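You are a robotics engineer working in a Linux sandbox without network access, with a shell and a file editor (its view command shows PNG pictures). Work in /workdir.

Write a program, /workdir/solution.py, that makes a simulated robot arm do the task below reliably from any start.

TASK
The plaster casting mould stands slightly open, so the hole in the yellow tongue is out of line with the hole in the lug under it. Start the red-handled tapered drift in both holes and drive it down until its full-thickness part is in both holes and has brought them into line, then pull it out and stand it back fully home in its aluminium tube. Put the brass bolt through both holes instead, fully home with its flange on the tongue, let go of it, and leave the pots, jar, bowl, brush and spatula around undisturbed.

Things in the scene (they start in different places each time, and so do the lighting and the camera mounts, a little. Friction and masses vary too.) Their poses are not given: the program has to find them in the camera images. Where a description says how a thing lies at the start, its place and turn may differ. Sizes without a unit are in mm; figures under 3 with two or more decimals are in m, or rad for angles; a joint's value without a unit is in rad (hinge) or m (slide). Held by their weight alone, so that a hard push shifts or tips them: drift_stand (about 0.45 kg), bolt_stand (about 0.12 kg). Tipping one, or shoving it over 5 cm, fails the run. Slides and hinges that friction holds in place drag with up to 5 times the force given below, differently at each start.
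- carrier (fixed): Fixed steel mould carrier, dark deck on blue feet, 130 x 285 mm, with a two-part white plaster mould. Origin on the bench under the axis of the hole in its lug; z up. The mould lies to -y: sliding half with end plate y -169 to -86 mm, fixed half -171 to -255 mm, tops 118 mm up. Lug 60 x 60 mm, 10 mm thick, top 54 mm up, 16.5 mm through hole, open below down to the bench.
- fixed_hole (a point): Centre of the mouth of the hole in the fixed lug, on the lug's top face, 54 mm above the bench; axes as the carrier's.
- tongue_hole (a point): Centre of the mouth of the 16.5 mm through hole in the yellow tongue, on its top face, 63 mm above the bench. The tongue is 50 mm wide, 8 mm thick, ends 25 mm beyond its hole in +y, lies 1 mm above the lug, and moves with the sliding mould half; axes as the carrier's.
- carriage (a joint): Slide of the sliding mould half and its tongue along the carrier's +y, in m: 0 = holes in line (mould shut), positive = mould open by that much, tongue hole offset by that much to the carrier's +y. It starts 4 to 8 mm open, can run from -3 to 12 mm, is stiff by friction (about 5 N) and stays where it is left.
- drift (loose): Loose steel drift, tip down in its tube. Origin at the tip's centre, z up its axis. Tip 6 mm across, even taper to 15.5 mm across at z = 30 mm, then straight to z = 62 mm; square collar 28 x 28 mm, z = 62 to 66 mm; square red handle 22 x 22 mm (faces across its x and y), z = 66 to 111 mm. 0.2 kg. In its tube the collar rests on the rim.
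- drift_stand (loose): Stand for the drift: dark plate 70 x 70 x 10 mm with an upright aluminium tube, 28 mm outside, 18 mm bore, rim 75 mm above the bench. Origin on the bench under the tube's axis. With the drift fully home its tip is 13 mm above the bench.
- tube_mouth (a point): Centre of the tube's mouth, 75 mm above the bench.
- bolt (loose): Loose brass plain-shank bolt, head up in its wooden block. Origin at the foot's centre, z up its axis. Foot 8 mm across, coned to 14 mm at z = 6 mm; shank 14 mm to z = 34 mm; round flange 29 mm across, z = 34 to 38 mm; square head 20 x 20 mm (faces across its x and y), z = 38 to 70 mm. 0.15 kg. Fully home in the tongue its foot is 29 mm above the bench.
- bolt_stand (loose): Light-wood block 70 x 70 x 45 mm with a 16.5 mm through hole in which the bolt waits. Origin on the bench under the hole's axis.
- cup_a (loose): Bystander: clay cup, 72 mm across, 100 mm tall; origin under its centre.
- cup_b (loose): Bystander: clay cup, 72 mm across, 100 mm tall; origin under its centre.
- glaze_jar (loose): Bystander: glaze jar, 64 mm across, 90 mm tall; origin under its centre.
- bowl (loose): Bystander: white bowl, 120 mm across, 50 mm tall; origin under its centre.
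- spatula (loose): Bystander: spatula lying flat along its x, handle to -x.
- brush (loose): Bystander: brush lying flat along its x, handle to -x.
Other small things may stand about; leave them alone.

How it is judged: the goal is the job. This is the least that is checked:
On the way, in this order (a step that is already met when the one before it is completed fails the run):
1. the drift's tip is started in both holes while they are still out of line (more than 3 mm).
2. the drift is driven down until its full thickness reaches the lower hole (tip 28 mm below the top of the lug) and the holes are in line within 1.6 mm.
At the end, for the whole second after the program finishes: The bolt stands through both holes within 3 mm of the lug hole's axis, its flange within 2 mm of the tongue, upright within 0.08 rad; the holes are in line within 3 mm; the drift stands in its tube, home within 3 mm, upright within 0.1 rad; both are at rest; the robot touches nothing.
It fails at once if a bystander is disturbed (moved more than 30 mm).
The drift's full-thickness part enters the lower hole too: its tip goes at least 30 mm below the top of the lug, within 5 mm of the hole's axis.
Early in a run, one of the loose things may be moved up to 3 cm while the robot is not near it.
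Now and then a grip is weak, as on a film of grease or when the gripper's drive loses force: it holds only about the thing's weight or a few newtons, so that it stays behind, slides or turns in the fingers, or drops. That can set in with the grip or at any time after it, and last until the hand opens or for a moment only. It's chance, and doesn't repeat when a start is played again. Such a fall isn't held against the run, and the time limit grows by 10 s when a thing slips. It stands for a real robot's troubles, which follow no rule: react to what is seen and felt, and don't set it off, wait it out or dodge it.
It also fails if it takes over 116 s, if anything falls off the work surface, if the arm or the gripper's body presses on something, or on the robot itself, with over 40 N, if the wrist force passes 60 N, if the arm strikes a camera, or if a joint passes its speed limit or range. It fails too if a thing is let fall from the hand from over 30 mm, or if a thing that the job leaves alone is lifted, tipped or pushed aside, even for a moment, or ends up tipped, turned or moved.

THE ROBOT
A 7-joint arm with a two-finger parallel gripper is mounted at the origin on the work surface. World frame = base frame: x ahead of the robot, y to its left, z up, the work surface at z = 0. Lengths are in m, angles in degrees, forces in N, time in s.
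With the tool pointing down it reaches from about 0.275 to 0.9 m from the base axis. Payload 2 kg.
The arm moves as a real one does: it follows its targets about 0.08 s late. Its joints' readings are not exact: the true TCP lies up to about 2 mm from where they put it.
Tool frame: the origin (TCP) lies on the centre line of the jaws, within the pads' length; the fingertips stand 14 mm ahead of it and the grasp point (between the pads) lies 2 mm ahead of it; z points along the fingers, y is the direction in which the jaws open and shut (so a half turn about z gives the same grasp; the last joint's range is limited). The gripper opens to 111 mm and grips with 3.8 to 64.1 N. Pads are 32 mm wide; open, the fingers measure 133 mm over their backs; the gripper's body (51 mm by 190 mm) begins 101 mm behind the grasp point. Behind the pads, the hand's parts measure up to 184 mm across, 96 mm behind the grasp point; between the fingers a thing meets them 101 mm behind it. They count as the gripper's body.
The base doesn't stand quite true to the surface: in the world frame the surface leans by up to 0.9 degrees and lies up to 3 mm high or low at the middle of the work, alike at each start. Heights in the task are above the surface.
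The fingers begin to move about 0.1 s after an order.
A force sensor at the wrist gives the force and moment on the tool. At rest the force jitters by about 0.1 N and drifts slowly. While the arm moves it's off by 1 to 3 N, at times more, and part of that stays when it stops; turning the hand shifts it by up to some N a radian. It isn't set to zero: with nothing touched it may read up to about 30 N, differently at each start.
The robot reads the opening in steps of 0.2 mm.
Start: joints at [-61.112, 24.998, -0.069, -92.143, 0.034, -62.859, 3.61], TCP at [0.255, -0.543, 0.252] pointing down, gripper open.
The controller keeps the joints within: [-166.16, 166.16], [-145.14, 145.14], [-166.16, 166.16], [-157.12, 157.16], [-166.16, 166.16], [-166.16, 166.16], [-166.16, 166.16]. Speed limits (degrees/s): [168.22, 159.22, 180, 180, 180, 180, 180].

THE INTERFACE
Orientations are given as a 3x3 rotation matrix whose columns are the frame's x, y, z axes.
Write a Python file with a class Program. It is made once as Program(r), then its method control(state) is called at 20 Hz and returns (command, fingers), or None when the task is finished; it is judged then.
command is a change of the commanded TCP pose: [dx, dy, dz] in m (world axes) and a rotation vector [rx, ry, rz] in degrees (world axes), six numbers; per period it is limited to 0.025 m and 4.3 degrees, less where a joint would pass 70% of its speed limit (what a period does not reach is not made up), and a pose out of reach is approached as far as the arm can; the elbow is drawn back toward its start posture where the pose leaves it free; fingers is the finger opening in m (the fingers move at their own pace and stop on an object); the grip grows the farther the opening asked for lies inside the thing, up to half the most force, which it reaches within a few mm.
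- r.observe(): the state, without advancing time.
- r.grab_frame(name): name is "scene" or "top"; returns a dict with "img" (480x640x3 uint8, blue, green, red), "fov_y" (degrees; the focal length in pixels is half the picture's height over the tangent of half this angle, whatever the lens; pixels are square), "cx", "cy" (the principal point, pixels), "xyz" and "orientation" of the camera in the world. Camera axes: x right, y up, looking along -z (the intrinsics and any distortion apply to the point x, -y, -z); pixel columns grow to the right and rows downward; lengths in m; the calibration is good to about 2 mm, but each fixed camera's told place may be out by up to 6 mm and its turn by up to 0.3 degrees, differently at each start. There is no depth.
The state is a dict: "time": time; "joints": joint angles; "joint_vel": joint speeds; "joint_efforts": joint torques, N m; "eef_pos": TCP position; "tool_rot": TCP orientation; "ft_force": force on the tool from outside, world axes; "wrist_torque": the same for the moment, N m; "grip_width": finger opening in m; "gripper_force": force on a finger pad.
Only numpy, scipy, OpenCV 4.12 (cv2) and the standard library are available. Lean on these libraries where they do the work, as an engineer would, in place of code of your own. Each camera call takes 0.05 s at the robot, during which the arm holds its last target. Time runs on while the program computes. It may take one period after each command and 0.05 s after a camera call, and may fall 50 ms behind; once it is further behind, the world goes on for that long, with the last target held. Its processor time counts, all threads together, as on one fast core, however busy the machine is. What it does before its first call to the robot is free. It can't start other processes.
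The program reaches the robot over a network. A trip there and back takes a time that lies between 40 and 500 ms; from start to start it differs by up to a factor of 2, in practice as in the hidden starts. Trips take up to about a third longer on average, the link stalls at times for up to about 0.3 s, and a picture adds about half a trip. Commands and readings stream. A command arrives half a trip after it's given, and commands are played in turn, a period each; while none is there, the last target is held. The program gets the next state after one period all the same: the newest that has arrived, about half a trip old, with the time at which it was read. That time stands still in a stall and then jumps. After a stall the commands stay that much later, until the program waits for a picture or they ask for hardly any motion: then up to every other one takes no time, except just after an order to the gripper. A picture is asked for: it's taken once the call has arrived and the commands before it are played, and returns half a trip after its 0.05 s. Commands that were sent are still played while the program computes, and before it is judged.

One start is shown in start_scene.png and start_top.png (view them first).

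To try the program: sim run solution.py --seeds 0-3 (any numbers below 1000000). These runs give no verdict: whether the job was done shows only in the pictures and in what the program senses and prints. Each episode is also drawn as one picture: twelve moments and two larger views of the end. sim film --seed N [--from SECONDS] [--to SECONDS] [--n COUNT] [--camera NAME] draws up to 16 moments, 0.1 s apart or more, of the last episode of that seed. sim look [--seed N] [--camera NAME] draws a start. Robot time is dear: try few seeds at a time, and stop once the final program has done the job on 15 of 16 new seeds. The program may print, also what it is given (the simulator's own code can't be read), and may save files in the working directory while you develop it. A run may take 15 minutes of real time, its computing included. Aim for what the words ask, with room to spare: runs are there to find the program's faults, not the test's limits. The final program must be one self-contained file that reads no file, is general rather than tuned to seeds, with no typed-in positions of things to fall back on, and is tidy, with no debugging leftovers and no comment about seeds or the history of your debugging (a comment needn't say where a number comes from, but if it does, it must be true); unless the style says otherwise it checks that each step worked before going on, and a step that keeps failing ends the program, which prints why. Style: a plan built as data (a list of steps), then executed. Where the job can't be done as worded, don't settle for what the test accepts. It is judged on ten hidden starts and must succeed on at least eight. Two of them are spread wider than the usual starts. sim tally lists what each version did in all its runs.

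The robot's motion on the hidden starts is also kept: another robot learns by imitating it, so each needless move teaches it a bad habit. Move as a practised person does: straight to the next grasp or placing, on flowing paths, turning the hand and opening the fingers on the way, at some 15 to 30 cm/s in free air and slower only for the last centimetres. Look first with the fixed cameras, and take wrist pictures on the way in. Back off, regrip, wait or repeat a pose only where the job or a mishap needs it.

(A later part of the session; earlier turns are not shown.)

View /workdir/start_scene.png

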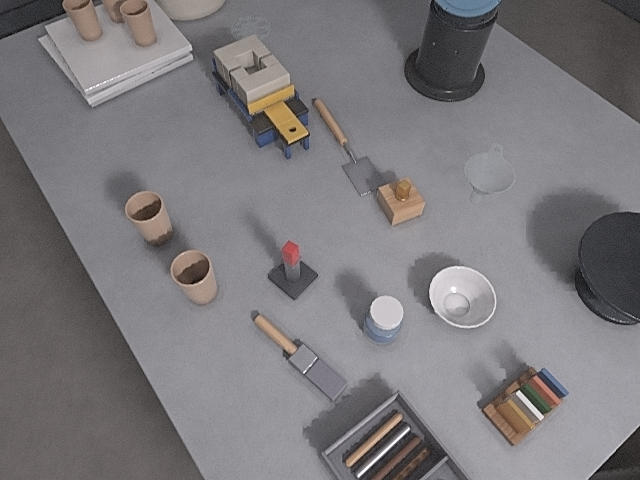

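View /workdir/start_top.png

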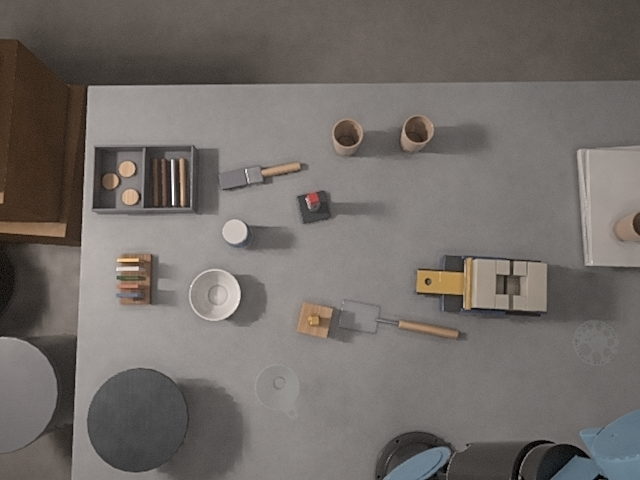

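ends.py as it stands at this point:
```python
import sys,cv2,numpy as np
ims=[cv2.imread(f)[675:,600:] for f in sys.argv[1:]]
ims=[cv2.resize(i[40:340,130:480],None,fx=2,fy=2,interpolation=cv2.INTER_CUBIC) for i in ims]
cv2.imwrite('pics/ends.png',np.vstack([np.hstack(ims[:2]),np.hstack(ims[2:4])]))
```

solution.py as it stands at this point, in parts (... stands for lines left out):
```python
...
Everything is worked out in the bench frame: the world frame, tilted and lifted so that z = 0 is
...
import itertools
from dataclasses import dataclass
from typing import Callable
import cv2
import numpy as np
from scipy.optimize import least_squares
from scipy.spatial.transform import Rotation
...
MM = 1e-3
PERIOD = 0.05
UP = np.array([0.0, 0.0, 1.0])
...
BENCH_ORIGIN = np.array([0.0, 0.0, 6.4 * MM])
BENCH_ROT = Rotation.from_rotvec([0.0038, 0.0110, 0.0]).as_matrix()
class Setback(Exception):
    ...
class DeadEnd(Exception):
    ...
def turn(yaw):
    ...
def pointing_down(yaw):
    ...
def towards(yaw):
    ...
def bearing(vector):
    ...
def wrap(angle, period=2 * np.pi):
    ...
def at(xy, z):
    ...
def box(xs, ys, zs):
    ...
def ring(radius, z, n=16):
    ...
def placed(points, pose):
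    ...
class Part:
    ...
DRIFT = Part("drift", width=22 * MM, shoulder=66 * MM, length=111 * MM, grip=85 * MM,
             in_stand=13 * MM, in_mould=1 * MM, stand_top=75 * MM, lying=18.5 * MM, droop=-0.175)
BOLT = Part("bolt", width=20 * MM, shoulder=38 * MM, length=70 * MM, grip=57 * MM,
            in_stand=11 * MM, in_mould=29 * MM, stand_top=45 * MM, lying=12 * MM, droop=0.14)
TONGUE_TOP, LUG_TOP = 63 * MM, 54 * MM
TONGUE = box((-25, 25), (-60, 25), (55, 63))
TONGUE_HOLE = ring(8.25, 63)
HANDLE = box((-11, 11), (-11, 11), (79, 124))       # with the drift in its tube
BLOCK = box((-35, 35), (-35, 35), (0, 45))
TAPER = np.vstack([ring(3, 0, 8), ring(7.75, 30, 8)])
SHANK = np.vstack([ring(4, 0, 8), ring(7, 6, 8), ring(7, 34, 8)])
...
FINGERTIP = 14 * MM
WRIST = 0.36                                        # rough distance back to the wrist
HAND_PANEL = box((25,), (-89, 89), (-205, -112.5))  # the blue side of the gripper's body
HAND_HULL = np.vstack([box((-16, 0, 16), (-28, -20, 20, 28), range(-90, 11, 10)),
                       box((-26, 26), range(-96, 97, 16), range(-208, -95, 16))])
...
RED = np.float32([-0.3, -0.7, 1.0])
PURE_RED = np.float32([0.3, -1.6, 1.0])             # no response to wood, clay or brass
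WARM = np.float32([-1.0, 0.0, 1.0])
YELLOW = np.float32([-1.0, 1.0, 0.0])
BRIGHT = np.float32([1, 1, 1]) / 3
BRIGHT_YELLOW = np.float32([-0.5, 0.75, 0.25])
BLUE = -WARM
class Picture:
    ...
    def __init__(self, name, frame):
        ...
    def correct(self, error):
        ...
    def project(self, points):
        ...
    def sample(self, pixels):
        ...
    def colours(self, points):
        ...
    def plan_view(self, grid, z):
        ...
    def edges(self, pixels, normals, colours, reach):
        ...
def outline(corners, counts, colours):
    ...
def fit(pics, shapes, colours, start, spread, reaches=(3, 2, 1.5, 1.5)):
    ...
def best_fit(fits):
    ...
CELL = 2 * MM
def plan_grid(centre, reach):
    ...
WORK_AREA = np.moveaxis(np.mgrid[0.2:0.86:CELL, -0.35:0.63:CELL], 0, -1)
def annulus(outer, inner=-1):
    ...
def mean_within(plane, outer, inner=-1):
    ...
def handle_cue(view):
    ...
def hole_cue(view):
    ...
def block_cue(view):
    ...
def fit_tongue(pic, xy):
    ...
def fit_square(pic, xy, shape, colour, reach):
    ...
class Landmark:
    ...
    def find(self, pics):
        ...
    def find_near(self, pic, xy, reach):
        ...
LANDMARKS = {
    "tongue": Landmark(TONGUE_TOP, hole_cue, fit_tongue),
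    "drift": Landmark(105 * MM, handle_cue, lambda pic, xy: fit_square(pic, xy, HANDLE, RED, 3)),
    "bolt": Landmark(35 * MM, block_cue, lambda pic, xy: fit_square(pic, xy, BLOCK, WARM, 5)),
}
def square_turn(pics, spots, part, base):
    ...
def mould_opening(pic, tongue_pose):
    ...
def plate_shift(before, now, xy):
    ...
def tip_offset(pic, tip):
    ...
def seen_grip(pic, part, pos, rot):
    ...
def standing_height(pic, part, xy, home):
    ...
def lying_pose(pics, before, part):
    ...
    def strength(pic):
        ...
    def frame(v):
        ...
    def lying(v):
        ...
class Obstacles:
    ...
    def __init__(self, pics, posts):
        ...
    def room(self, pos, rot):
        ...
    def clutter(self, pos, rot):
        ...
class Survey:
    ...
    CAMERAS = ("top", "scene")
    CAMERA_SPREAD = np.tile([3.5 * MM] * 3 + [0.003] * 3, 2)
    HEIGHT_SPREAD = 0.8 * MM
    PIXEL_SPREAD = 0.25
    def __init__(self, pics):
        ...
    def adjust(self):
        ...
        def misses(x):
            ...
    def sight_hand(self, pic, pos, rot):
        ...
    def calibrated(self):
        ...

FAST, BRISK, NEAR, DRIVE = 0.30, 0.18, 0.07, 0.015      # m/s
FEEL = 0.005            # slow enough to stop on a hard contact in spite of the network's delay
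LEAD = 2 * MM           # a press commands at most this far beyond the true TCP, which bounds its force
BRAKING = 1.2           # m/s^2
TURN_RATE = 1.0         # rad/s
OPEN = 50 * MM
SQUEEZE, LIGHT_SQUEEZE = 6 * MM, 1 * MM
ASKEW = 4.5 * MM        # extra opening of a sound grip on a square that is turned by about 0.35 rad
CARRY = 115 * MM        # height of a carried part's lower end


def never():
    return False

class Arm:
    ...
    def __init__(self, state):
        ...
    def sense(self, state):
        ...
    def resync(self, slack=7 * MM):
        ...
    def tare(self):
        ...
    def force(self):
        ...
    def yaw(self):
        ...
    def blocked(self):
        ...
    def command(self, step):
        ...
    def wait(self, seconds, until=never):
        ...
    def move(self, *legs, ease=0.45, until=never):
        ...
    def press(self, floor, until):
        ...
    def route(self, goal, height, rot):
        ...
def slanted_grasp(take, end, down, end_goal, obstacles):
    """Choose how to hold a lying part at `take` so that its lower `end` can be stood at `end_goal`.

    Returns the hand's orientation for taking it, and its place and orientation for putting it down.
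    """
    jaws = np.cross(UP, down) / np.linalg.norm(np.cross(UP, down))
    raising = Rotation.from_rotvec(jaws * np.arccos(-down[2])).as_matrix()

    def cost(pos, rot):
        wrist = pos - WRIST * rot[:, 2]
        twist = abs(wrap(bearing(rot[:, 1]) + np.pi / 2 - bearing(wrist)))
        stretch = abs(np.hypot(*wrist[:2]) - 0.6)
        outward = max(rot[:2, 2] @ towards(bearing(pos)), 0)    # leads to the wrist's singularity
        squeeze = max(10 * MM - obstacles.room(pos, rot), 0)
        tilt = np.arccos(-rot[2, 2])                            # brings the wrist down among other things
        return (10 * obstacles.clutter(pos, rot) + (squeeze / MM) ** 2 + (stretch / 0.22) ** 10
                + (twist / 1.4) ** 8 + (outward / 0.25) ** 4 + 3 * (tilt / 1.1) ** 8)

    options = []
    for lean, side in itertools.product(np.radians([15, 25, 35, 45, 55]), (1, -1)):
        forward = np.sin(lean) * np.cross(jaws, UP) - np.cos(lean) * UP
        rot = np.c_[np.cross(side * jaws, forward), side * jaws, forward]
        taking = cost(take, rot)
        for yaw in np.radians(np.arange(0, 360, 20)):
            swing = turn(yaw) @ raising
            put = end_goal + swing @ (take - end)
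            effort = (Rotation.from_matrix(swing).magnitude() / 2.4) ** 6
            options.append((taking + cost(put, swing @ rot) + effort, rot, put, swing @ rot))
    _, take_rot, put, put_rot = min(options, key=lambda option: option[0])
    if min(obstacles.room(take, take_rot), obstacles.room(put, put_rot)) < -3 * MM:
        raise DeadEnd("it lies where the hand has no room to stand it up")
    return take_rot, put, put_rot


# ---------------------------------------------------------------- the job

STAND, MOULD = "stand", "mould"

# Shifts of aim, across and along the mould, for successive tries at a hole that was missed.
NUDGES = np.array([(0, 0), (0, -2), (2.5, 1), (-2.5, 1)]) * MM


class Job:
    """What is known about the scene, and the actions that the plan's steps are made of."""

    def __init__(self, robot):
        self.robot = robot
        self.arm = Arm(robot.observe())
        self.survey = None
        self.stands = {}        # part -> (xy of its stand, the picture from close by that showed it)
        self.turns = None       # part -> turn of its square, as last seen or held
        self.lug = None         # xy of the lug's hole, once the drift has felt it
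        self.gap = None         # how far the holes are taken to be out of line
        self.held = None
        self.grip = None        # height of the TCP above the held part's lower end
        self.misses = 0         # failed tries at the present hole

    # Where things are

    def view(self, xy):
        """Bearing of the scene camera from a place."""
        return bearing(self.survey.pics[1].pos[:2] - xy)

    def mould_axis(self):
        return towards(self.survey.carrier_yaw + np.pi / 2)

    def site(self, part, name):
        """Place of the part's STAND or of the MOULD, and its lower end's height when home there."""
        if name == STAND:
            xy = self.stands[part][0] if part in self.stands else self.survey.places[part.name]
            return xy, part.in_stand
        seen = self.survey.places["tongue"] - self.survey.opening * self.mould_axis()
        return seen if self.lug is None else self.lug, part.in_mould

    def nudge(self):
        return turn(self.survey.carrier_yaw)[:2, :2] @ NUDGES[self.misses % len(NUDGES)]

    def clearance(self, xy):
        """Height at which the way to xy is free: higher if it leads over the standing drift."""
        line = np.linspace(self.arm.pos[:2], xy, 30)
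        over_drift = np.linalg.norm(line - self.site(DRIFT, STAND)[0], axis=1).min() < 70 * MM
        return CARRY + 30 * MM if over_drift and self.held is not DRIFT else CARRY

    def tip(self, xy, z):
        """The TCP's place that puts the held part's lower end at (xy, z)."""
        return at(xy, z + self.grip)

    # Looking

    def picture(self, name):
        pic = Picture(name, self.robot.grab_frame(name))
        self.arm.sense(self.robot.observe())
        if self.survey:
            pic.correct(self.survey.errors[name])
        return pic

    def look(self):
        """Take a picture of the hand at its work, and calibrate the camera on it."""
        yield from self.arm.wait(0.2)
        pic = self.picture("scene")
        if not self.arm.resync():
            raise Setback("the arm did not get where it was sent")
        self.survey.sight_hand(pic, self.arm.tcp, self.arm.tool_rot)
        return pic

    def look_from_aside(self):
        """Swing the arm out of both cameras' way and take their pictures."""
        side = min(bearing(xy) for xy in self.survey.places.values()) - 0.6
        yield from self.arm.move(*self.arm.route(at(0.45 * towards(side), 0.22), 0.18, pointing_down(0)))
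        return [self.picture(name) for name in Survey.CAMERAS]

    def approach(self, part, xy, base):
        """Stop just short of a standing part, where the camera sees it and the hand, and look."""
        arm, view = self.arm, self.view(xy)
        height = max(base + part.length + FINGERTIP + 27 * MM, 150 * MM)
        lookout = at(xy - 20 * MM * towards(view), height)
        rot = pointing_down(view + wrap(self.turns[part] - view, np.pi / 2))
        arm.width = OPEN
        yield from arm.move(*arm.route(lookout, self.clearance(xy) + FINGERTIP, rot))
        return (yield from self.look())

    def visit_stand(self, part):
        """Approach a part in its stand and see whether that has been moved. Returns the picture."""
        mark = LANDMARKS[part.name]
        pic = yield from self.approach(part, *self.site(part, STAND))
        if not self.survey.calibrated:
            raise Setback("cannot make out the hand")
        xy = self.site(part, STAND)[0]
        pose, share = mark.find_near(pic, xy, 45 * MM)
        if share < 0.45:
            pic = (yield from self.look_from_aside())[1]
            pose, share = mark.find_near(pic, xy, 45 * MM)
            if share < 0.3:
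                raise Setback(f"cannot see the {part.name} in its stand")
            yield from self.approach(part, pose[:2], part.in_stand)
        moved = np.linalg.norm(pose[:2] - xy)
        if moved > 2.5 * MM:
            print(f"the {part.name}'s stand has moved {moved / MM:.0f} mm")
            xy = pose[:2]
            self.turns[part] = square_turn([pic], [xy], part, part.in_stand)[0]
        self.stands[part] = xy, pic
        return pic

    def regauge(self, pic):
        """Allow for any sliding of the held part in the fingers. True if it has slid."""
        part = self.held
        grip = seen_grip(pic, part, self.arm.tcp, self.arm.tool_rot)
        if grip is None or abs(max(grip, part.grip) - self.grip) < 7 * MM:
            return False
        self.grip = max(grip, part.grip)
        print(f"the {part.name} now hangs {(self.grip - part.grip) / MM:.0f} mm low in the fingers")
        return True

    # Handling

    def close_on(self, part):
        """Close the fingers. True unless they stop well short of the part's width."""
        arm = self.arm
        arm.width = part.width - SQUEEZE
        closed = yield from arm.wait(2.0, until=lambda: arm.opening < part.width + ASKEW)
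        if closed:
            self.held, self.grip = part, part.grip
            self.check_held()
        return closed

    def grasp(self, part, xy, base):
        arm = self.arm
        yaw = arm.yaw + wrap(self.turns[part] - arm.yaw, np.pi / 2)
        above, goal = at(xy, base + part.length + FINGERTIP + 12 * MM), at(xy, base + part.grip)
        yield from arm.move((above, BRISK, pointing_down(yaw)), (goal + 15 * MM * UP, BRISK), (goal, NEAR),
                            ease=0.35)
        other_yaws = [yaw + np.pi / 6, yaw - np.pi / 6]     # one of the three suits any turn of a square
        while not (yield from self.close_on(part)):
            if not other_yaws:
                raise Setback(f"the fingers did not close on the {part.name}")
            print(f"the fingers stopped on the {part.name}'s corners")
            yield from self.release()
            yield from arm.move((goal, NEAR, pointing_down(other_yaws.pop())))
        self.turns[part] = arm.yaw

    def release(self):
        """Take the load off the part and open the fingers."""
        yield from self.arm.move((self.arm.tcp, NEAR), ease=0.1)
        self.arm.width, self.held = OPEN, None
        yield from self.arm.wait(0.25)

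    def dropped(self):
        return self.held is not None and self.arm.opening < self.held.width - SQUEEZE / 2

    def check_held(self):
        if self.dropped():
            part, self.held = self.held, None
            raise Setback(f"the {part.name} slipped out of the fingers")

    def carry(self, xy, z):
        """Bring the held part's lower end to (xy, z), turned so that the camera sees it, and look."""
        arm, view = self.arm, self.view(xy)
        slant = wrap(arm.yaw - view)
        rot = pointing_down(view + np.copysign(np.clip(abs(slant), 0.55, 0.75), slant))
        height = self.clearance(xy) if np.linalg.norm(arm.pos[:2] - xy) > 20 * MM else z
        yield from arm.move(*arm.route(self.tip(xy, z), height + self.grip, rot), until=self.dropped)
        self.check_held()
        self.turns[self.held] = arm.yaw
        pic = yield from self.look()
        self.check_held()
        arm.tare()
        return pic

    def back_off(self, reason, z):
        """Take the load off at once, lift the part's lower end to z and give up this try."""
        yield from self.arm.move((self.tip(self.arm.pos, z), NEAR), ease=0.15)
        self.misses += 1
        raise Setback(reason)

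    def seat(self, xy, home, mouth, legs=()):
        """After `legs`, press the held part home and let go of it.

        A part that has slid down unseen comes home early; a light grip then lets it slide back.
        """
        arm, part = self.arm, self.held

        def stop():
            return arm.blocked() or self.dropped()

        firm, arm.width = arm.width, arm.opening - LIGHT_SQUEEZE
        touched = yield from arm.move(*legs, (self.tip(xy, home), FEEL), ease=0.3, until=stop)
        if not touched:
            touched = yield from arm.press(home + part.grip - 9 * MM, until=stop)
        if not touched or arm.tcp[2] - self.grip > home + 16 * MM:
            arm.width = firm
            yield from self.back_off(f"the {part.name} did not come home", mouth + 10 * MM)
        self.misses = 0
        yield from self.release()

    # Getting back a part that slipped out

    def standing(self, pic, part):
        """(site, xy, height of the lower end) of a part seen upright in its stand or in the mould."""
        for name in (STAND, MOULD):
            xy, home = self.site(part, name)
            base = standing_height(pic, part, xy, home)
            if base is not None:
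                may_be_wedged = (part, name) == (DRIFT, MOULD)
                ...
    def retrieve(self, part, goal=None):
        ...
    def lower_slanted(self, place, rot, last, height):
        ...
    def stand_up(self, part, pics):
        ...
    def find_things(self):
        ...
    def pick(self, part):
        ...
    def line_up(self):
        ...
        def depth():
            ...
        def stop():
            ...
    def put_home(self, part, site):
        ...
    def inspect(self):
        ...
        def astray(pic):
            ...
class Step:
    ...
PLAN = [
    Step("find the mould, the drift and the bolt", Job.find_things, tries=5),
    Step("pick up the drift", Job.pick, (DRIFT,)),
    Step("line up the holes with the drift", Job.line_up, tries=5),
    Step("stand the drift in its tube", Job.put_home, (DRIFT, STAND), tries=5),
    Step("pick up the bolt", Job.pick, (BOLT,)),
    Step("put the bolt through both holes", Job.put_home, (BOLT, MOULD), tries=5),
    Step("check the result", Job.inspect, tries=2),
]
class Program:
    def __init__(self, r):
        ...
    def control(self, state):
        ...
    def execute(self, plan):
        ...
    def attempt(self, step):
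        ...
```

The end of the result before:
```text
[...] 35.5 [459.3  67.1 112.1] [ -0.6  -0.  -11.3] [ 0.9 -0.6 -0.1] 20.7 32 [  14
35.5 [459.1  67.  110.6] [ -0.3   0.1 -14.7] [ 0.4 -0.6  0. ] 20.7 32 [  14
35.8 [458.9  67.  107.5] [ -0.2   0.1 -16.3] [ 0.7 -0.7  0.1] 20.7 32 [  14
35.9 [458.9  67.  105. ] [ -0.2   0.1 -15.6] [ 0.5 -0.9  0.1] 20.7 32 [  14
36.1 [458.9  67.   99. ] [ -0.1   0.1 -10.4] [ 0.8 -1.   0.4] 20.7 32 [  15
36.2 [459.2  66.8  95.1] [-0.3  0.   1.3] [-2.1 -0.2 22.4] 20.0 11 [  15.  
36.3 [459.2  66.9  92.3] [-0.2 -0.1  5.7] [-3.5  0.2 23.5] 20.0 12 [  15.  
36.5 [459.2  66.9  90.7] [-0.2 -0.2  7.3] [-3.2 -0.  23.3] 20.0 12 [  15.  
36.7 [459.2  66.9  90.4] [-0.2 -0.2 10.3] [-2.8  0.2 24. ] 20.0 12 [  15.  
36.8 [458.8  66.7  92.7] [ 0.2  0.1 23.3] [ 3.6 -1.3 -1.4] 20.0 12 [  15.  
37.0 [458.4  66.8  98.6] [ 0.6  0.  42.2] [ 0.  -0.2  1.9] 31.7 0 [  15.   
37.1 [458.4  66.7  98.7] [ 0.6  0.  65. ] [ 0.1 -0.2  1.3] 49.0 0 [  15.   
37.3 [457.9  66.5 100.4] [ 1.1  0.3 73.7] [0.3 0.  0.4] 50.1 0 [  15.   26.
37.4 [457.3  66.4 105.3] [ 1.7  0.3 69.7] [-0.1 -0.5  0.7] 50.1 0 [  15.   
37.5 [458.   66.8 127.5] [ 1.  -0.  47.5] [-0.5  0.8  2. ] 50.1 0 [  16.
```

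```bash
cd /workdir && python3 - <<'E'
s=open('solution.py').read()
def rep(a,b):
    global s
    assert s.count(a)==1,a
    s=s.replace(a,b)
a=s.index("    def seat(self"); b=s.index("    # Getting back a part")
s=s[:a]+'''    def seat(self, xy, home, mouth, legs=()):
        """After `legs`, press the held part home and let go of it.

        A part that has slid down unseen comes home early. The grip is eased over the last stretch,
        so that such a part slides back instead of loading the wrist.
        """
        arm, part = self.arm, self.held

        def ease_and_feel():
            if arm.pos[2] - self.grip < home + 22 * MM:
                arm.width = part.width - LIGHT_SQUEEZE
            return arm.blocked() or self.dropped()

        touched = yield from arm.move(*legs, (self.tip(xy, home), FEEL), ease=0.3, until=ease_and_feel)
        if not touched:
            touched = yield from arm.press(home + part.grip - 9 * MM, until=ease_and_feel)
        self.check_held()
        if not touched or arm.tcp[2] - self.grip > home + 16 * MM:
            arm.width = part.width - SQUEEZE
            yield from self.back_off(f"the {part.name} did not come home", mouth + 10 * MM)
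        self.misses = 0
        yield from self.release()

'''+s[b:]
rep("6 * MM, 1 * MM\n","6 * MM, 0.35 * MM     # by how much the fingers are told to close into a part\n")
rep('''        """Take the load off the part and open the fingers."""
        yield from self.arm.move((self.arm.tcp, NEAR), ease=0.1)
        self.arm.width, self.held = OPEN, None
        yield from self.arm.wait(0.25)
''','''        """Open the fingers and take the load off the part."""
        self.arm.width, self.held = OPEN, None
        yield from self.arm.move((self.arm.tcp, NEAR), ease=0.1)
        yield from self.arm.wait(0.2)
''')
open('solution.py','w').write(s)
E
awk 'length>110' solution.py
cat solution.py hook.py > dev.py; cat >> dev.py <<'E'
_g = Job.grasp
Job.grasp = lambda self, part, xy, base: _g(self, part, xy, base + 0.011)
Job.regauge = lambda self, pic: False
INJ=[]
E
sim run dev.py --seeds 207; python3 - <<'E'
import pickle,numpy as np
log,_=pickle.load(open('/workdir/data/run023.pkl','rb'))
on=0
for l in log:
    if 0.0195<l[8]<0.022: on=22
    if on>0:
        on-=1
        if on%2 or on==21: print(round(l[1],2),(l[2]*1e3).round(1),((l[3]-l[2])*1e3).round(1),l[4].round(1),round(l[5]*1e3,1),round(l[6]),round(l[8]*1e3,2))
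E
```

```text
seed 207: ran (35.45 s, 0.27 s of it while the program computed)
  peaks (forces smoothed over 0.04 s; joint_speed as a share of its limit): {'wrist_N': 23.13, 'joint_speed': 0.47}
  printed:
    done after 33.9 s
    data/run023.pkl
seed 207 drawn, picture: /workdir/pics/film_61_207.png
1 run
21.11 [571.7 371.  153.2] [ -0.2  -0.1 -39.2] [-0.4 -0.2 -0.4] 21.9 32 21.65
21.18 [571.7 370.9 148.2] [ -0.1   0.  -37.6] [ 0.5 -0.9  0.3] 21.9 32 21.65
21.23 [571.6 370.9 144.6] [  0.    0.1 -37.3] [ 0.8 -0.6  0.2] 21.9 32 21.65
21.28 [571.5 370.8 140.9] [  0.1   0.1 -36.3] [ 0.2 -0.1  0.5] 21.9 32 21.65
21.31 [571.4 370.8 139.1] [  0.1   0.1 -36.4] [ 0.1 -0.2  0.3] 21.9 32 21.65
21.36 [571.4 370.8 135.6] [  0.2   0.1 -33.8] [0.1 0.2 0.2] 21.9 32 21.65
21.41 [571.4 370.8 132.2] [  0.2   0.1 -30.8] [ 0.3 -0.6  0.4] 21.9 32 21.65
21.48 [571.5 370.8 127.1] [  0.1   0.1 -26. ] [-0.2 -0.5  1.2] 21.9 32 21.65
21.53 [571.5 370.8 123.8] [  0.1   0.1 -22.9] [-0.1  0.1  0.8] 21.9 32 21.65
21.58 [571.5 370.9 120.4] [  0.1   0.1 -19.8] [-0.   0.9 -0.3] 21.9 32 21.65
21.62 [571.5 370.8 118.1] [  0.    0.1 -17.8] [-0.   0.5 -0.4] 21.9 32 21.65
21.64 [571.5 370.8 116.4] [  0.    0.1 -16.3] [ 0.1  0.5 -0.4] 21.9 32 21.65
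21.69 [571.5 370.8 113. ] [  0.    0.1 -13.2] [-0.3  0.   0.5] 21.9 15 21.65
21.82 [572.8 371.  107.4] [-1.1 -0.1 -2.6] [-3.3 -2.2 25.2] 21.9 13 50.0
21.92 [573.6 371.1 105.5] [-1.9 -0.3  4.3] [-3.3 -1.9 25.1] 21.9 13 50.0
21.99 [573.8 371.1 105. ] [-2.2 -0.3  4.9] [-3.2 -1.4 24.6] 21.9 13 50.0
22.09 [573.9 371.1 104.8] [-2.2 -0.3  5. ] [-3.3 -1.5 24.8] 21.9 13 50.0
22.21 [574.  371.1 104.5] [-2.3 -0.3  6.4] [-3.1 -1.5 25.2] 21.9 13 50.0
22.32 [573.8 371.1 104.2] [-2.1 -0.3 12.8] [-0.1  0.1  2. ] 23.0 0 50.0
22.42 [571.5 370.2 105.6] [ 0.1  0.4 24.7] [0.2 0.1 2.3] 42.8 0 50.0
22.48 [571.  370.  107.7] [-1.  -2.4 38.2] [ 0.1 -0.6  2.3] 47.9 0 50.0
22.61 [571.8 370.5 110. ] [ -6.6 -12.6  45.8] [ 0.3 -0.3  2.3] 49.8 0 50.0
22.71 [571.5 370.5 110. ] [-14.6 -29.2  48.8] [0.2 0.  2. ] 50.1 0 50.0
30.68 [459.5  67.7 115.9] [-0.4  0.2 -9. ] [ 0.6 -0.9  0.2] 20.4 32 19.65
30.73 [459.6  67.7 115. ] [-0.5  0.1 -8.9] [ 0.4 -0.9  0.4] 20.4 32 19.65
30.78 [459.8  67.7 114.3] [-0.6  0.1 -9.2] [ 0.6 -0.6  0.4] 20.4 32 19.65
30.83 [459.8  67.7 113.5] [-0.7  0.1 -9.6] [ 0.8 -0.6  0.4] 20.4 32 19.65
30.9 [459.6  67.7 112.4] [-0.5  0.1 -9.9] [ 0.3 -1.   0.4] 20.4 32 19.65
30.95 [459.5  67.7 111.6] [ -0.4   0.1 -10.7] [ 0.2 -1.   0.5] 20.4 32 19.65
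31.0 [459.4  67.7 110.8] [ -0.3   0.1 -11.7] [ 0.2 -0.9  0.4] 20.4 32 19.65
31.04 [459.4  67.7 110.2] [ -0.3   0.1 -12.7] [ 0.8 -0.9  0.7] 20.4 32 19.65
31.09 [459.4  67.7 109.5] [ -0.3   0.1 -13.7] [ 0.6 -0.7  0.6] 20.4 32 19.65
31.14 [459.4  67.7 108.8] [ -0.3   0.1 -14.7] [ 0.8 -0.7  0.6] 20.4 32 19.65
31.18 [459.3  67.7 108.4] [ -0.2   0.1 -15.8] [ 0.5 -0.9  0.3] 20.4 32 19.65
31.23 [459.3  67.7 107.9] [ -0.2   0.1 -16.7] [ 1.  -1.   0.7] 20.4 32 19.65
31.27 [459.3  67.8 107.6] [ -0.2   0.  -17.3] [ 0.8 -1.2  1. ] 20.4 32 19.65
31.32 [459.3  67.8 107.2] [ -0.2   0.  -17.5] [ 0.5 -1.3  0.8] 20.4 32 19.65
31.36 [459.4  67.7 106.7] [ -0.3   0.1 -17.3] [ 0.6 -1.4  0.5] 20.4 32 19.65
31.41 [459.3  67.7 105.8] [ -0.2   0.1 -16.6] [ 0.6 -1.2  0.5] 20.4 32 19.65
31.46 [459.3  67.7 104.5] [ -0.2   0.1 -15.7] [ 1.  -1.8  0.6] 20.4 32 19.65
31.54 [459.3  67.7 101.9] [ -0.2   0.1 -13.3] [ 0.8 -1.8  0.6] 20.4 32 19.65
31.59 [459.3  67.7 100.1] [ -0.1   0.1 -11.7] [ 1.4 -1.8  0.7] 20.4 32 19.65
31.63 [459.2  67.7  98.6] [ -0.1   0.1 -10.5] [ 1.3 -1.7  0.7] 20.4 32 19.65
31.72 [459.5  67.3  96.1] [-0.2  0.3 -3.4] [-1.1 -0.6  0.1] 20.0 0 50.0
31.85 [459.6  67.7  92.9] [-0.1 -0.3  4.5] [-2.9 -0.1 24.6] 20.0 12 50.0
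31.95 [459.6  67.8  91.3] [-0.1 -0.3  6.2] [-2.8 -0.4 24.6] 20.0 13 50.0
32.04 [459.6  67.8  90.6] [-0.1 -0.4  6.8] [-2.9 -0.4 24.2] 20.0 12 50.0
32.12 [459.6  67.8  90.4] [-0.1 -0.4  7.9] [-3.2 -0.3 24.3] 20.0 12 50.0
32.22 [459.6  67.9  90. ] [-0.1 -0.4 13.6] [-3.1 -0.  23.9] 20.0 13 50.0
32.35 [458.2  67.7  91. ] [ 1.2 -0.3 24.6] [-0.1  0.2  1.3] 29.8 0 50.0
32.42 [457.5  67.4  94.4] [ 1.9  0.  37.5] [-0.3 -0.1  2.3] 44.9 0 50.0
32.51 [459.2  67.5  97.4] [ 0.3 -0.  51.5] [-0.2  0.3  1.9] 49.2 0 50.0
32.66 [459.3  67.5  98.1] [ 0.1 -0.1 65.5] [0.1 0.2 1.7] 50.1 0 50.0
```

```bash
cd /workdir && python3 - <<'E'
s=open('solution.py').read()
def rep(a,b):
    global s
    assert s.count(a)==1,a
    s=s.replace(a,b)
rep("""        arm, part = self.arm, self.held

        def ease_and_feel():
            if arm.pos[2] - self.grip < home + 22 * MM:""","""        arm, part = self.arm, self.held
        stretch = 0.7 * (part.length - part.grip + FINGERTIP)   # dropped from here it stays between the pads

        def ease_and_feel():
            if arm.pos[2] - self.grip < home + stretch:""")
open('solution.py','w').write(s)
E
awk 'length>110' solution.py; python3 -m pyflakes solution.py; sim run solution.py --seeds 300-303 | grep -v drawn; python3 ends.py $(ls -t pics/film_*_30[0-3].png | head -4 | sort); sim tally | tail -1
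```

View /workdir/pics/ends.png

```text
seed 300: ran (37.25 s, 0.22 s of it while the program computed)
  peaks (forces smoothed over 0.04 s; joint_speed as a share of its limit): {'wrist_N': 27.43, 'joint_speed': 0.33}
  printed:
    done after 35.8 s
seed 301: ran (37.95 s, 0.24 s of it while the program computed)
  peaks (forces smoothed over 0.04 s; joint_speed as a share of its limit): {'wrist_N': 19.9, 'joint_speed': 0.37}
  printed:
    done after 36.5 s
seed 302: ran (33.38 s, 0.24 s of it while the program computed)
  peaks (forces smoothed over 0.04 s; joint_speed as a share of its limit): {'wrist_N': 14.79, 'joint_speed': 0.21}
  printed:
    done after 31.9 s
seed 303: ran (33.87 s, 0.24 s of it while the program computed)
  peaks (forces smoothed over 0.04 s; joint_speed as a share of its limit): {'wrist_N': 25.78, 'joint_speed': 0.44}
  printed:
    done after 32.5 s
4 run
version 25, solution.py as it stands: 4 runs, on seeds 300-303; peak wrist force 27 N, highest fall 0 mm, largest shift of a thing to be left alone 1 mm
```

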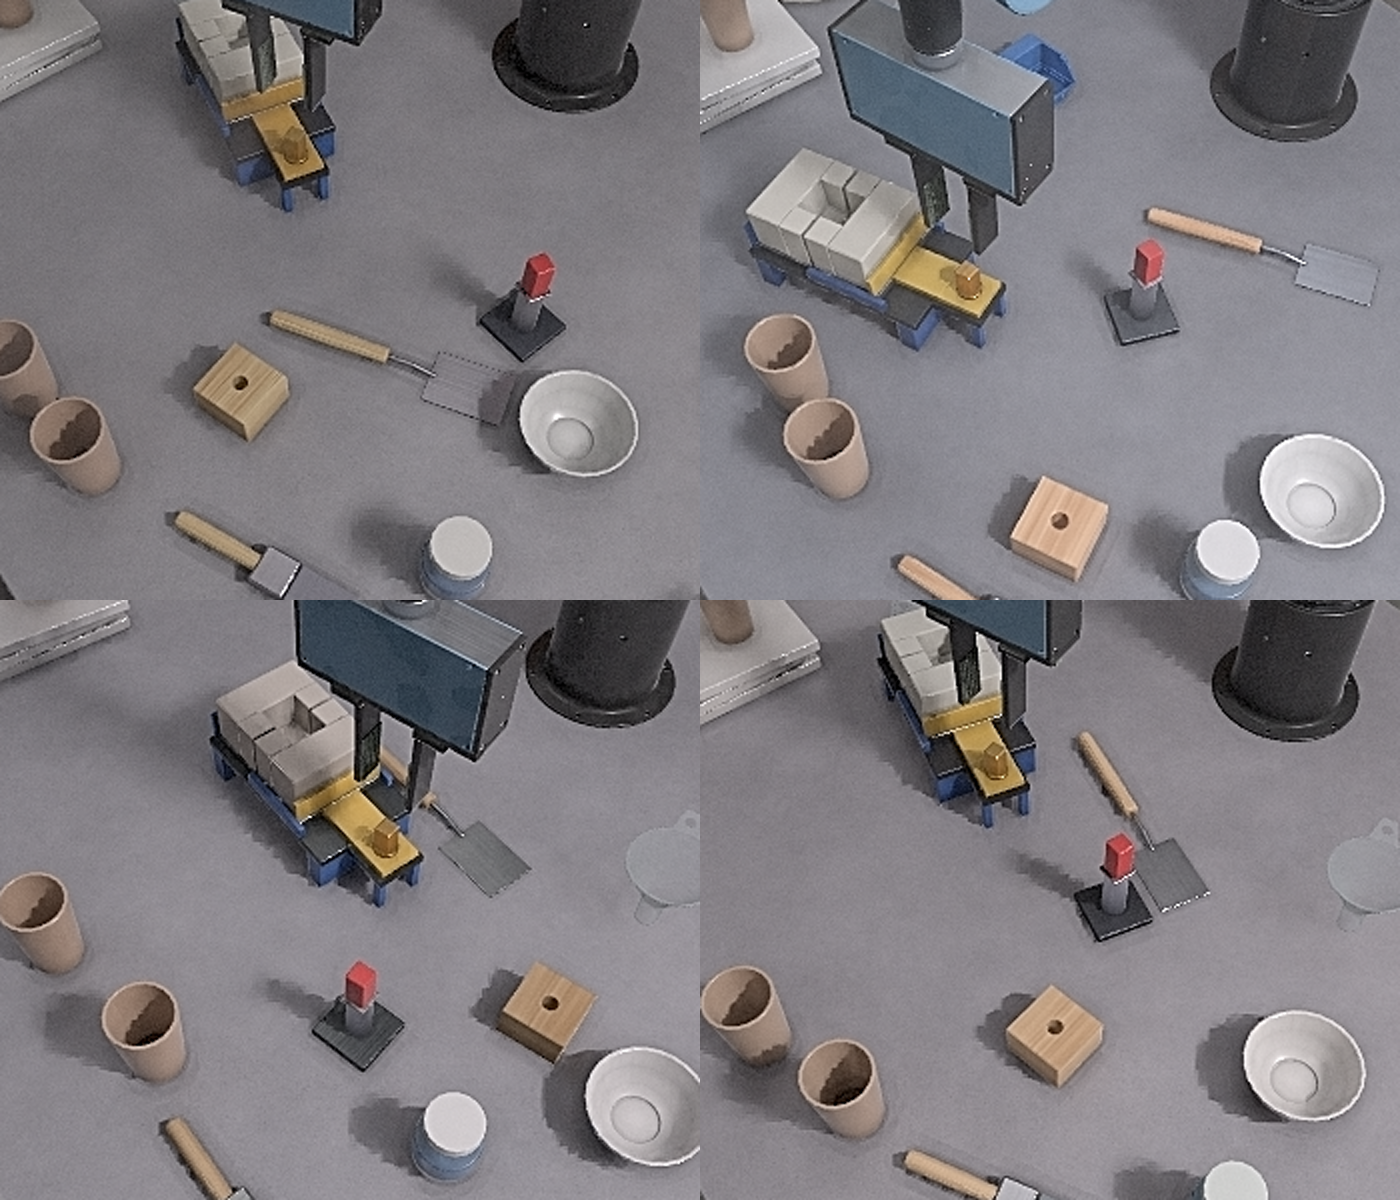

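```bash
cd /workdir && sim run solution.py --seeds 304-307 | grep -v drawn; python3 ends.py $(ls -t pics/film_*_30[4-7].png | head -4 | sort); sim tally | tail -1
```

View /workdir/pics/ends.png

```text
seed 304: ran (33.47 s, 0.24 s of it while the program computed)
  peaks (forces smoothed over 0.04 s; joint_speed as a share of its limit): {'wrist_N': 17.16, 'joint_speed': 0.38}
  printed:
    done after 32.0 s
seed 305: ran (34.87 s, 0.27 s of it while the program computed)
  peaks (forces smoothed over 0.04 s; joint_speed as a share of its limit): {'wrist_N': 18.92, 'joint_speed': 0.31}
  printed:
    done after 33.4 s
seed 306: ran (39.37 s, 0.26 s of it while the program computed)
  peaks (forces smoothed over 0.04 s; joint_speed as a share of its limit): {'wrist_N': 18.49, 'joint_speed': 0.37}
  printed:
    done after 37.9 s
seed 307: ran (36.98 s, 0.28 s of it while the program computed)
  peaks (forces smoothed over 0.04 s; joint_speed as a share of its limit): {'wrist_N': 24.27, 'joint_speed': 0.32}
  printed:
    done after 35.5 s
4 run
version 25, solution.py as it stands: 8 runs, on seeds 300-307; peak wrist force 27 N, highest fall 0 mm, largest shift of a thing to be left alone 2 mm
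```

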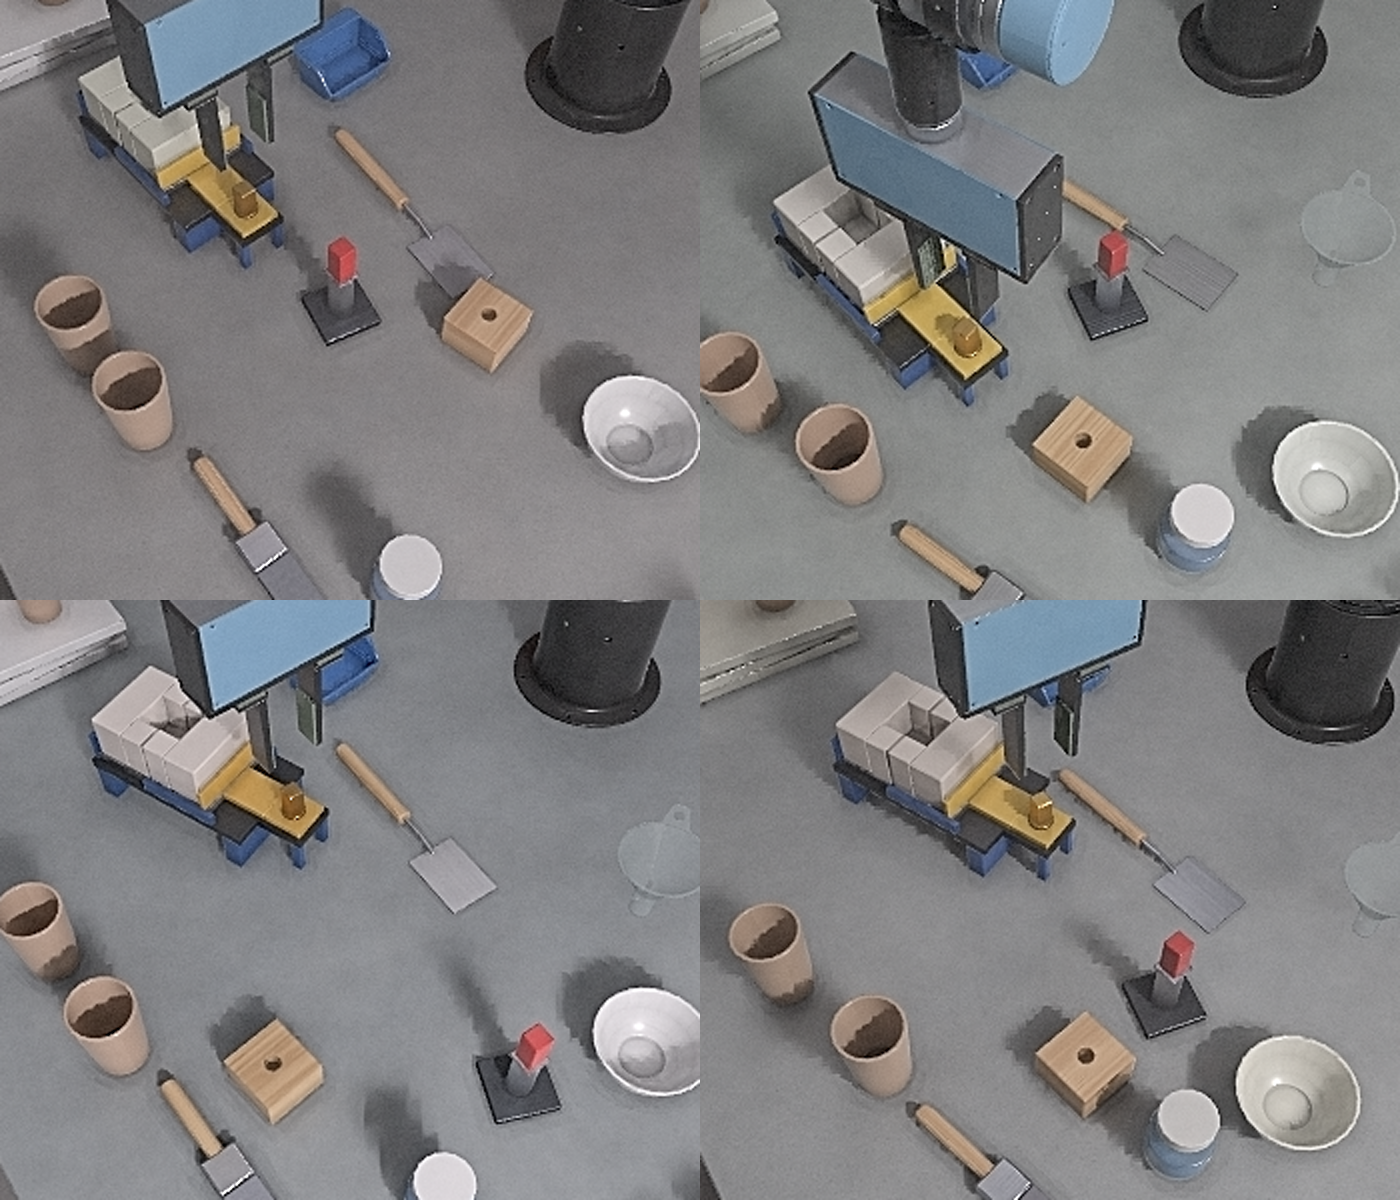

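```bash
cd /workdir && sim run solution.py --seeds 308-311 | grep -v drawn; python3 ends.py $(ls -t pics/film_*_3{08,09,10,11}.png | head -4 | sort); sim tally | tail -1
```

View /workdir/pics/ends.png

```text
seed 308: ran (36.93 s, 0.26 s of it while the program computed)
  peaks (forces smoothed over 0.04 s; joint_speed as a share of its limit): {'wrist_N': 17.73, 'joint_speed': 0.26}
  printed:
    done after 35.4 s
seed 309: ran (36.66 s, 0.29 s of it while the program computed)
  peaks (forces smoothed over 0.04 s; joint_speed as a share of its limit): {'wrist_N': 24.47, 'joint_speed': 0.37}
  printed:
    done after 35.2 s
seed 310: ran (37.54 s, 0.23 s of it while the program computed)
  peaks (forces smoothed over 0.04 s; joint_speed as a share of its limit): {'wrist_N': 26.39, 'joint_speed': 0.33}
  printed:
    done after 36.1 s
seed 311: ran (35.57 s, 0.27 s of it while the program computed)
  peaks (forces smoothed over 0.04 s; joint_speed as a share of its limit): {'wrist_N': 27.08, 'joint_speed': 0.38}
  printed:
    done after 34.1 s
4 run
version 25, solution.py as it stands: 12 runs, on seeds 300-311; peak wrist force 27 N, highest fall 0 mm, largest shift of a thing to be left alone 2 mm
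```

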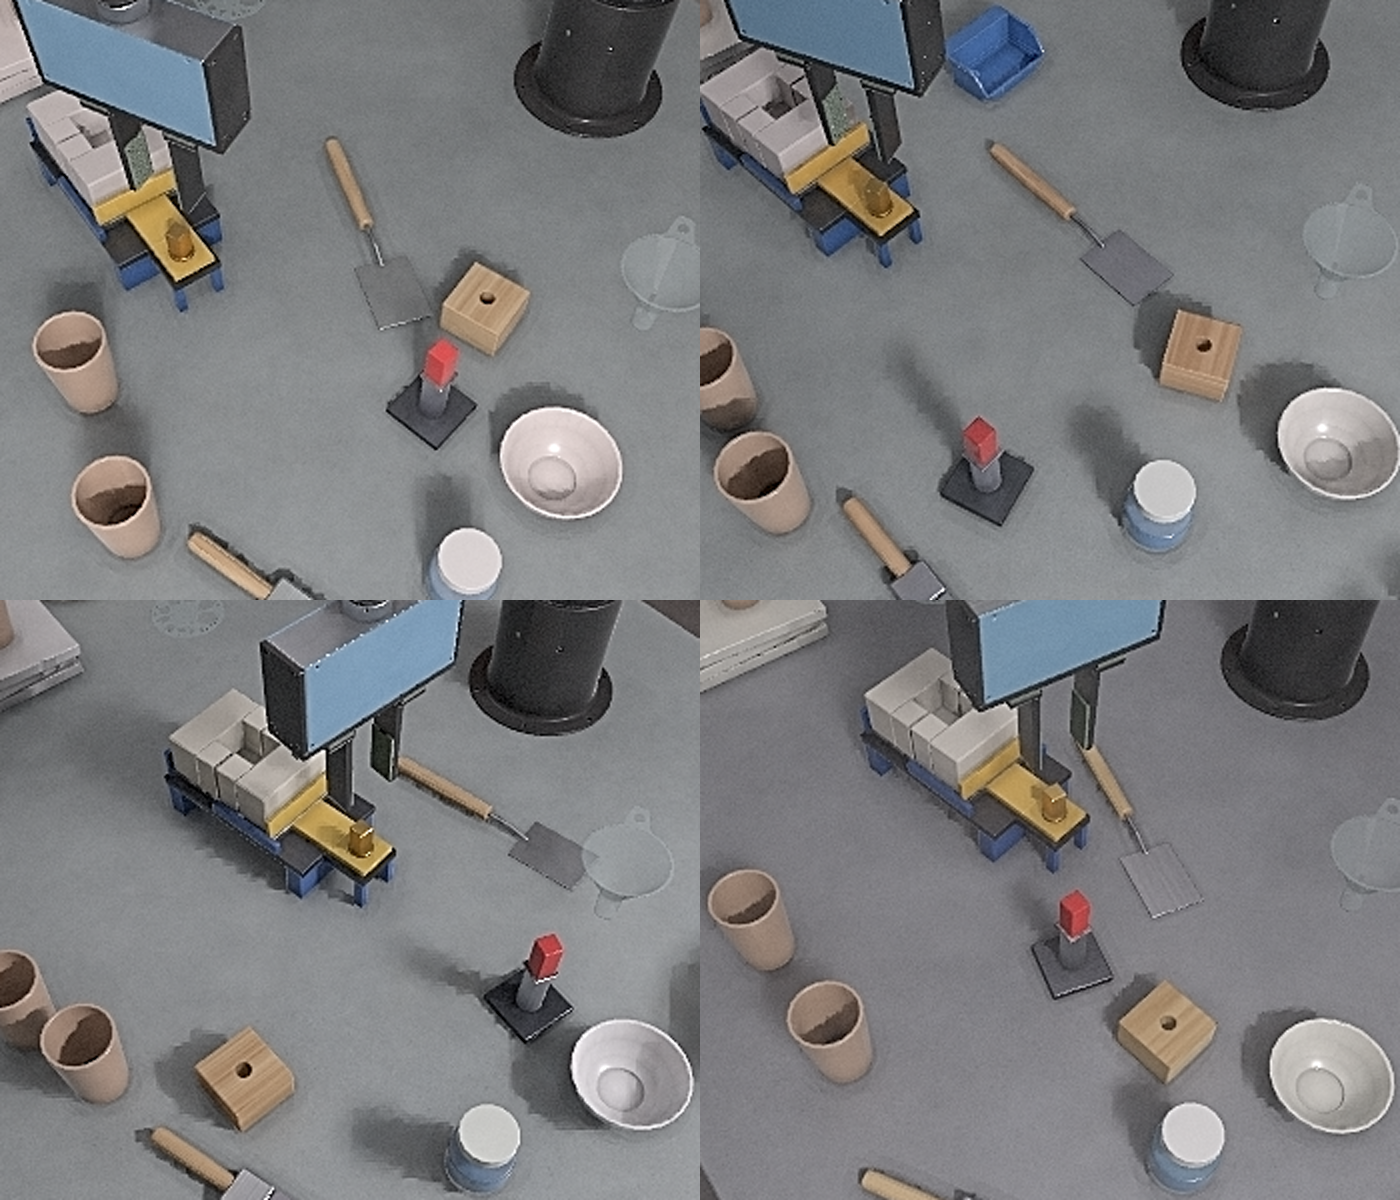

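```bash
cd /workdir && sim run solution.py --seeds 312-315 | grep -v drawn; python3 ends.py $(ls -t pics/film_*_31[2-5].png | head -4 | sort); sim tally | tail -11; grep -n -i "seed\|debug\|todo\|open(" solution.py; wc -l solution.py
```

View /workdir/pics/ends.png

```text
seed 312: ran (34.98 s, 0.24 s of it while the program computed)
  peaks (forces smoothed over 0.04 s; joint_speed as a share of its limit): {'wrist_N': 17.65, 'joint_speed': 0.32}
  printed:
    done after 33.5 s
seed 313: ran (36.51 s, 0.23 s of it while the program computed)
  peaks (forces smoothed over 0.04 s; joint_speed as a share of its limit): {'wrist_N': 18.41, 'joint_speed': 0.26}
  printed:
    done after 35.0 s
seed 314: ran (35.38 s, 0.23 s of it while the program computed)
  peaks (forces smoothed over 0.04 s; joint_speed as a share of its limit): {'wrist_N': 21.21, 'joint_speed': 0.36}
  printed:
    done after 34.0 s
seed 315: ran (35.9 s, 0.25 s of it while the program computed)
  peaks (forces smoothed over 0.04 s; joint_speed as a share of its limit): {'wrist_N': 26.79, 'joint_speed': 0.38}
  printed:
    done after 34.5 s
4 run
version 15, solution.py: 12 runs, on seeds 100-111; peak wrist force 37 N, highest fall 0 mm, largest shift of a thing to be left alone 3 mm
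version 16, dev.py: 1 runs, on seeds 12; peak wrist force 10 N, highest fall 0 mm, largest shift of a thing to be left alone 0 mm
version 17, dev.py: 1 runs, on seeds 12; peak wrist force 22 N, highest fall 3 mm, largest shift of a thing to be left alone 1 mm
version 18, dev.py: 2 runs, on seeds 13-14; peak wrist force 37 N, highest fall 125 mm, largest shift of a thing to be left alone 6 mm
version 19, dev.py: 1 runs, on seeds 14; peak wrist force 23 N, highest fall 112 mm, largest shift of a thing to be left alone 77 mm
version 20, dev.py: 1 runs, on seeds 14; peak wrist force 18 N, highest fall 112 mm, largest shift of a thing to be left alone 4 mm
version 21, solution.py: 8 runs, on seeds 200-207; peak wrist force 44 N, highest fall 0 mm, largest shift of a thing to be left alone 4 mm
version 22, dev.py: 1 runs, on seeds 207; peak wrist force 23 N, highest fall 0 mm, largest shift of a thing to be left alone 2 mm
version 23, dev.py: 1 runs, on seeds 207; peak wrist force 57 N, highest fall 1 mm, largest shift of a thing to be left alone 1 mm
version 24, dev.py: 1 runs, on seeds 207; peak wrist force 23 N, highest fall 0 mm, largest shift of a thing to be left alone 1 mm
version 25, solution.py as it stands: 16 runs, on seeds 300-315; peak wrist force 27 N, highest fall 0 mm, largest shift of a thing to be left alone 3 mm
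1108 solution.py
```

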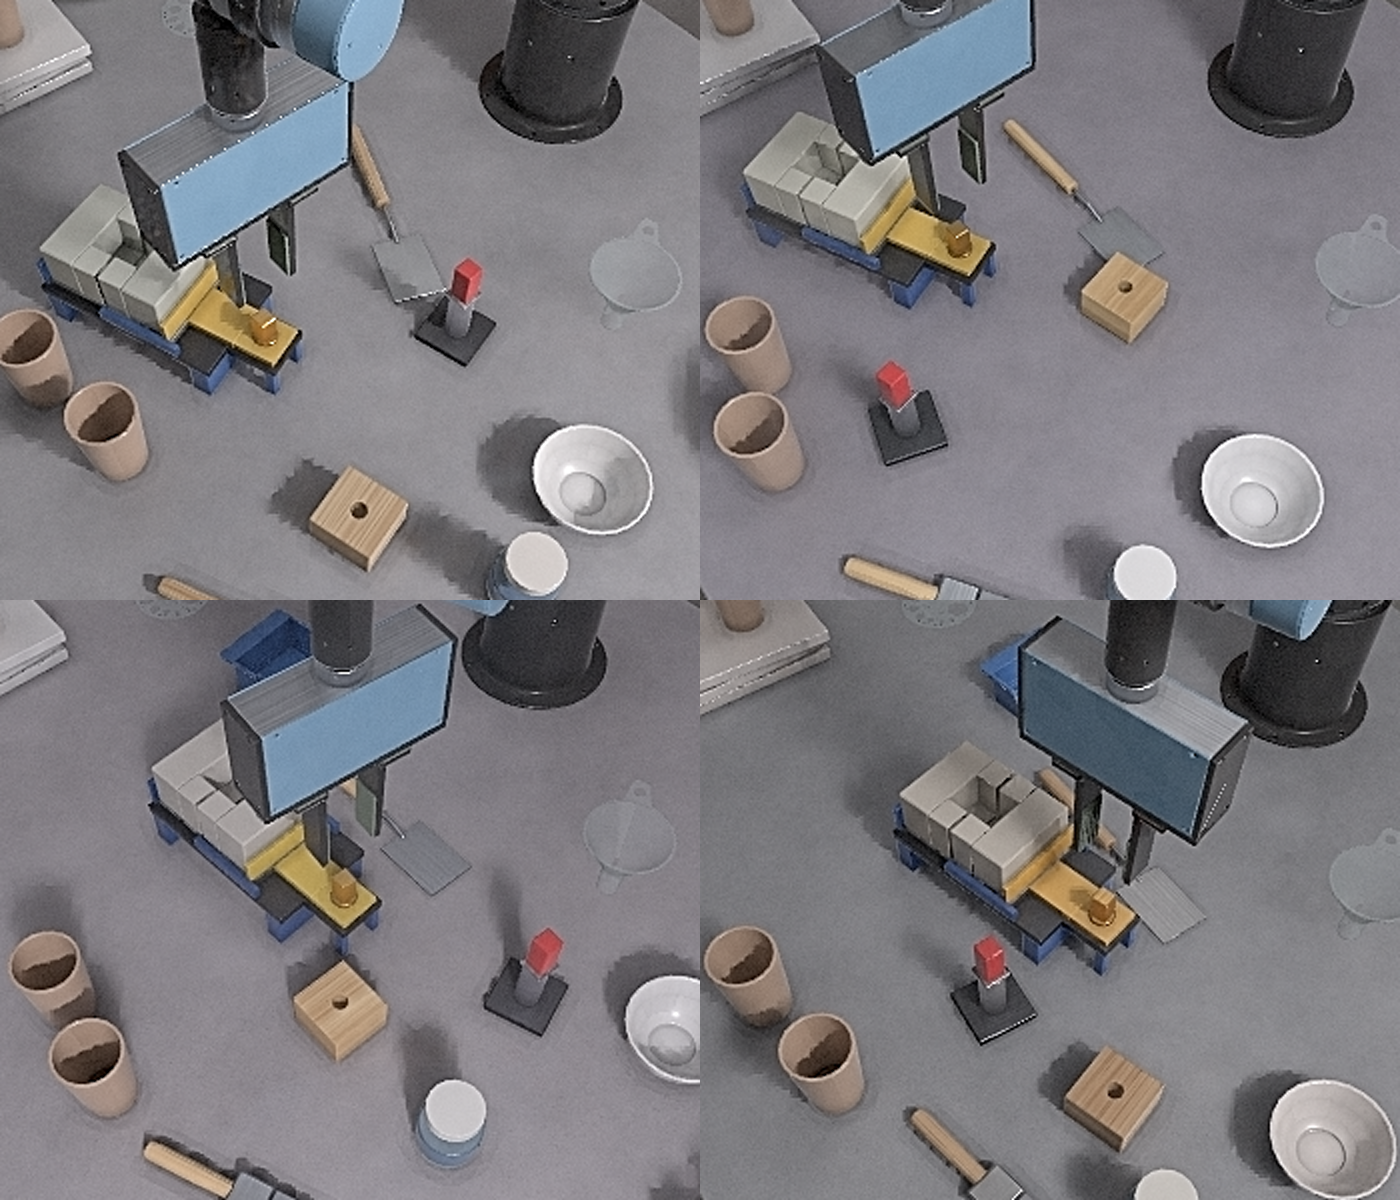

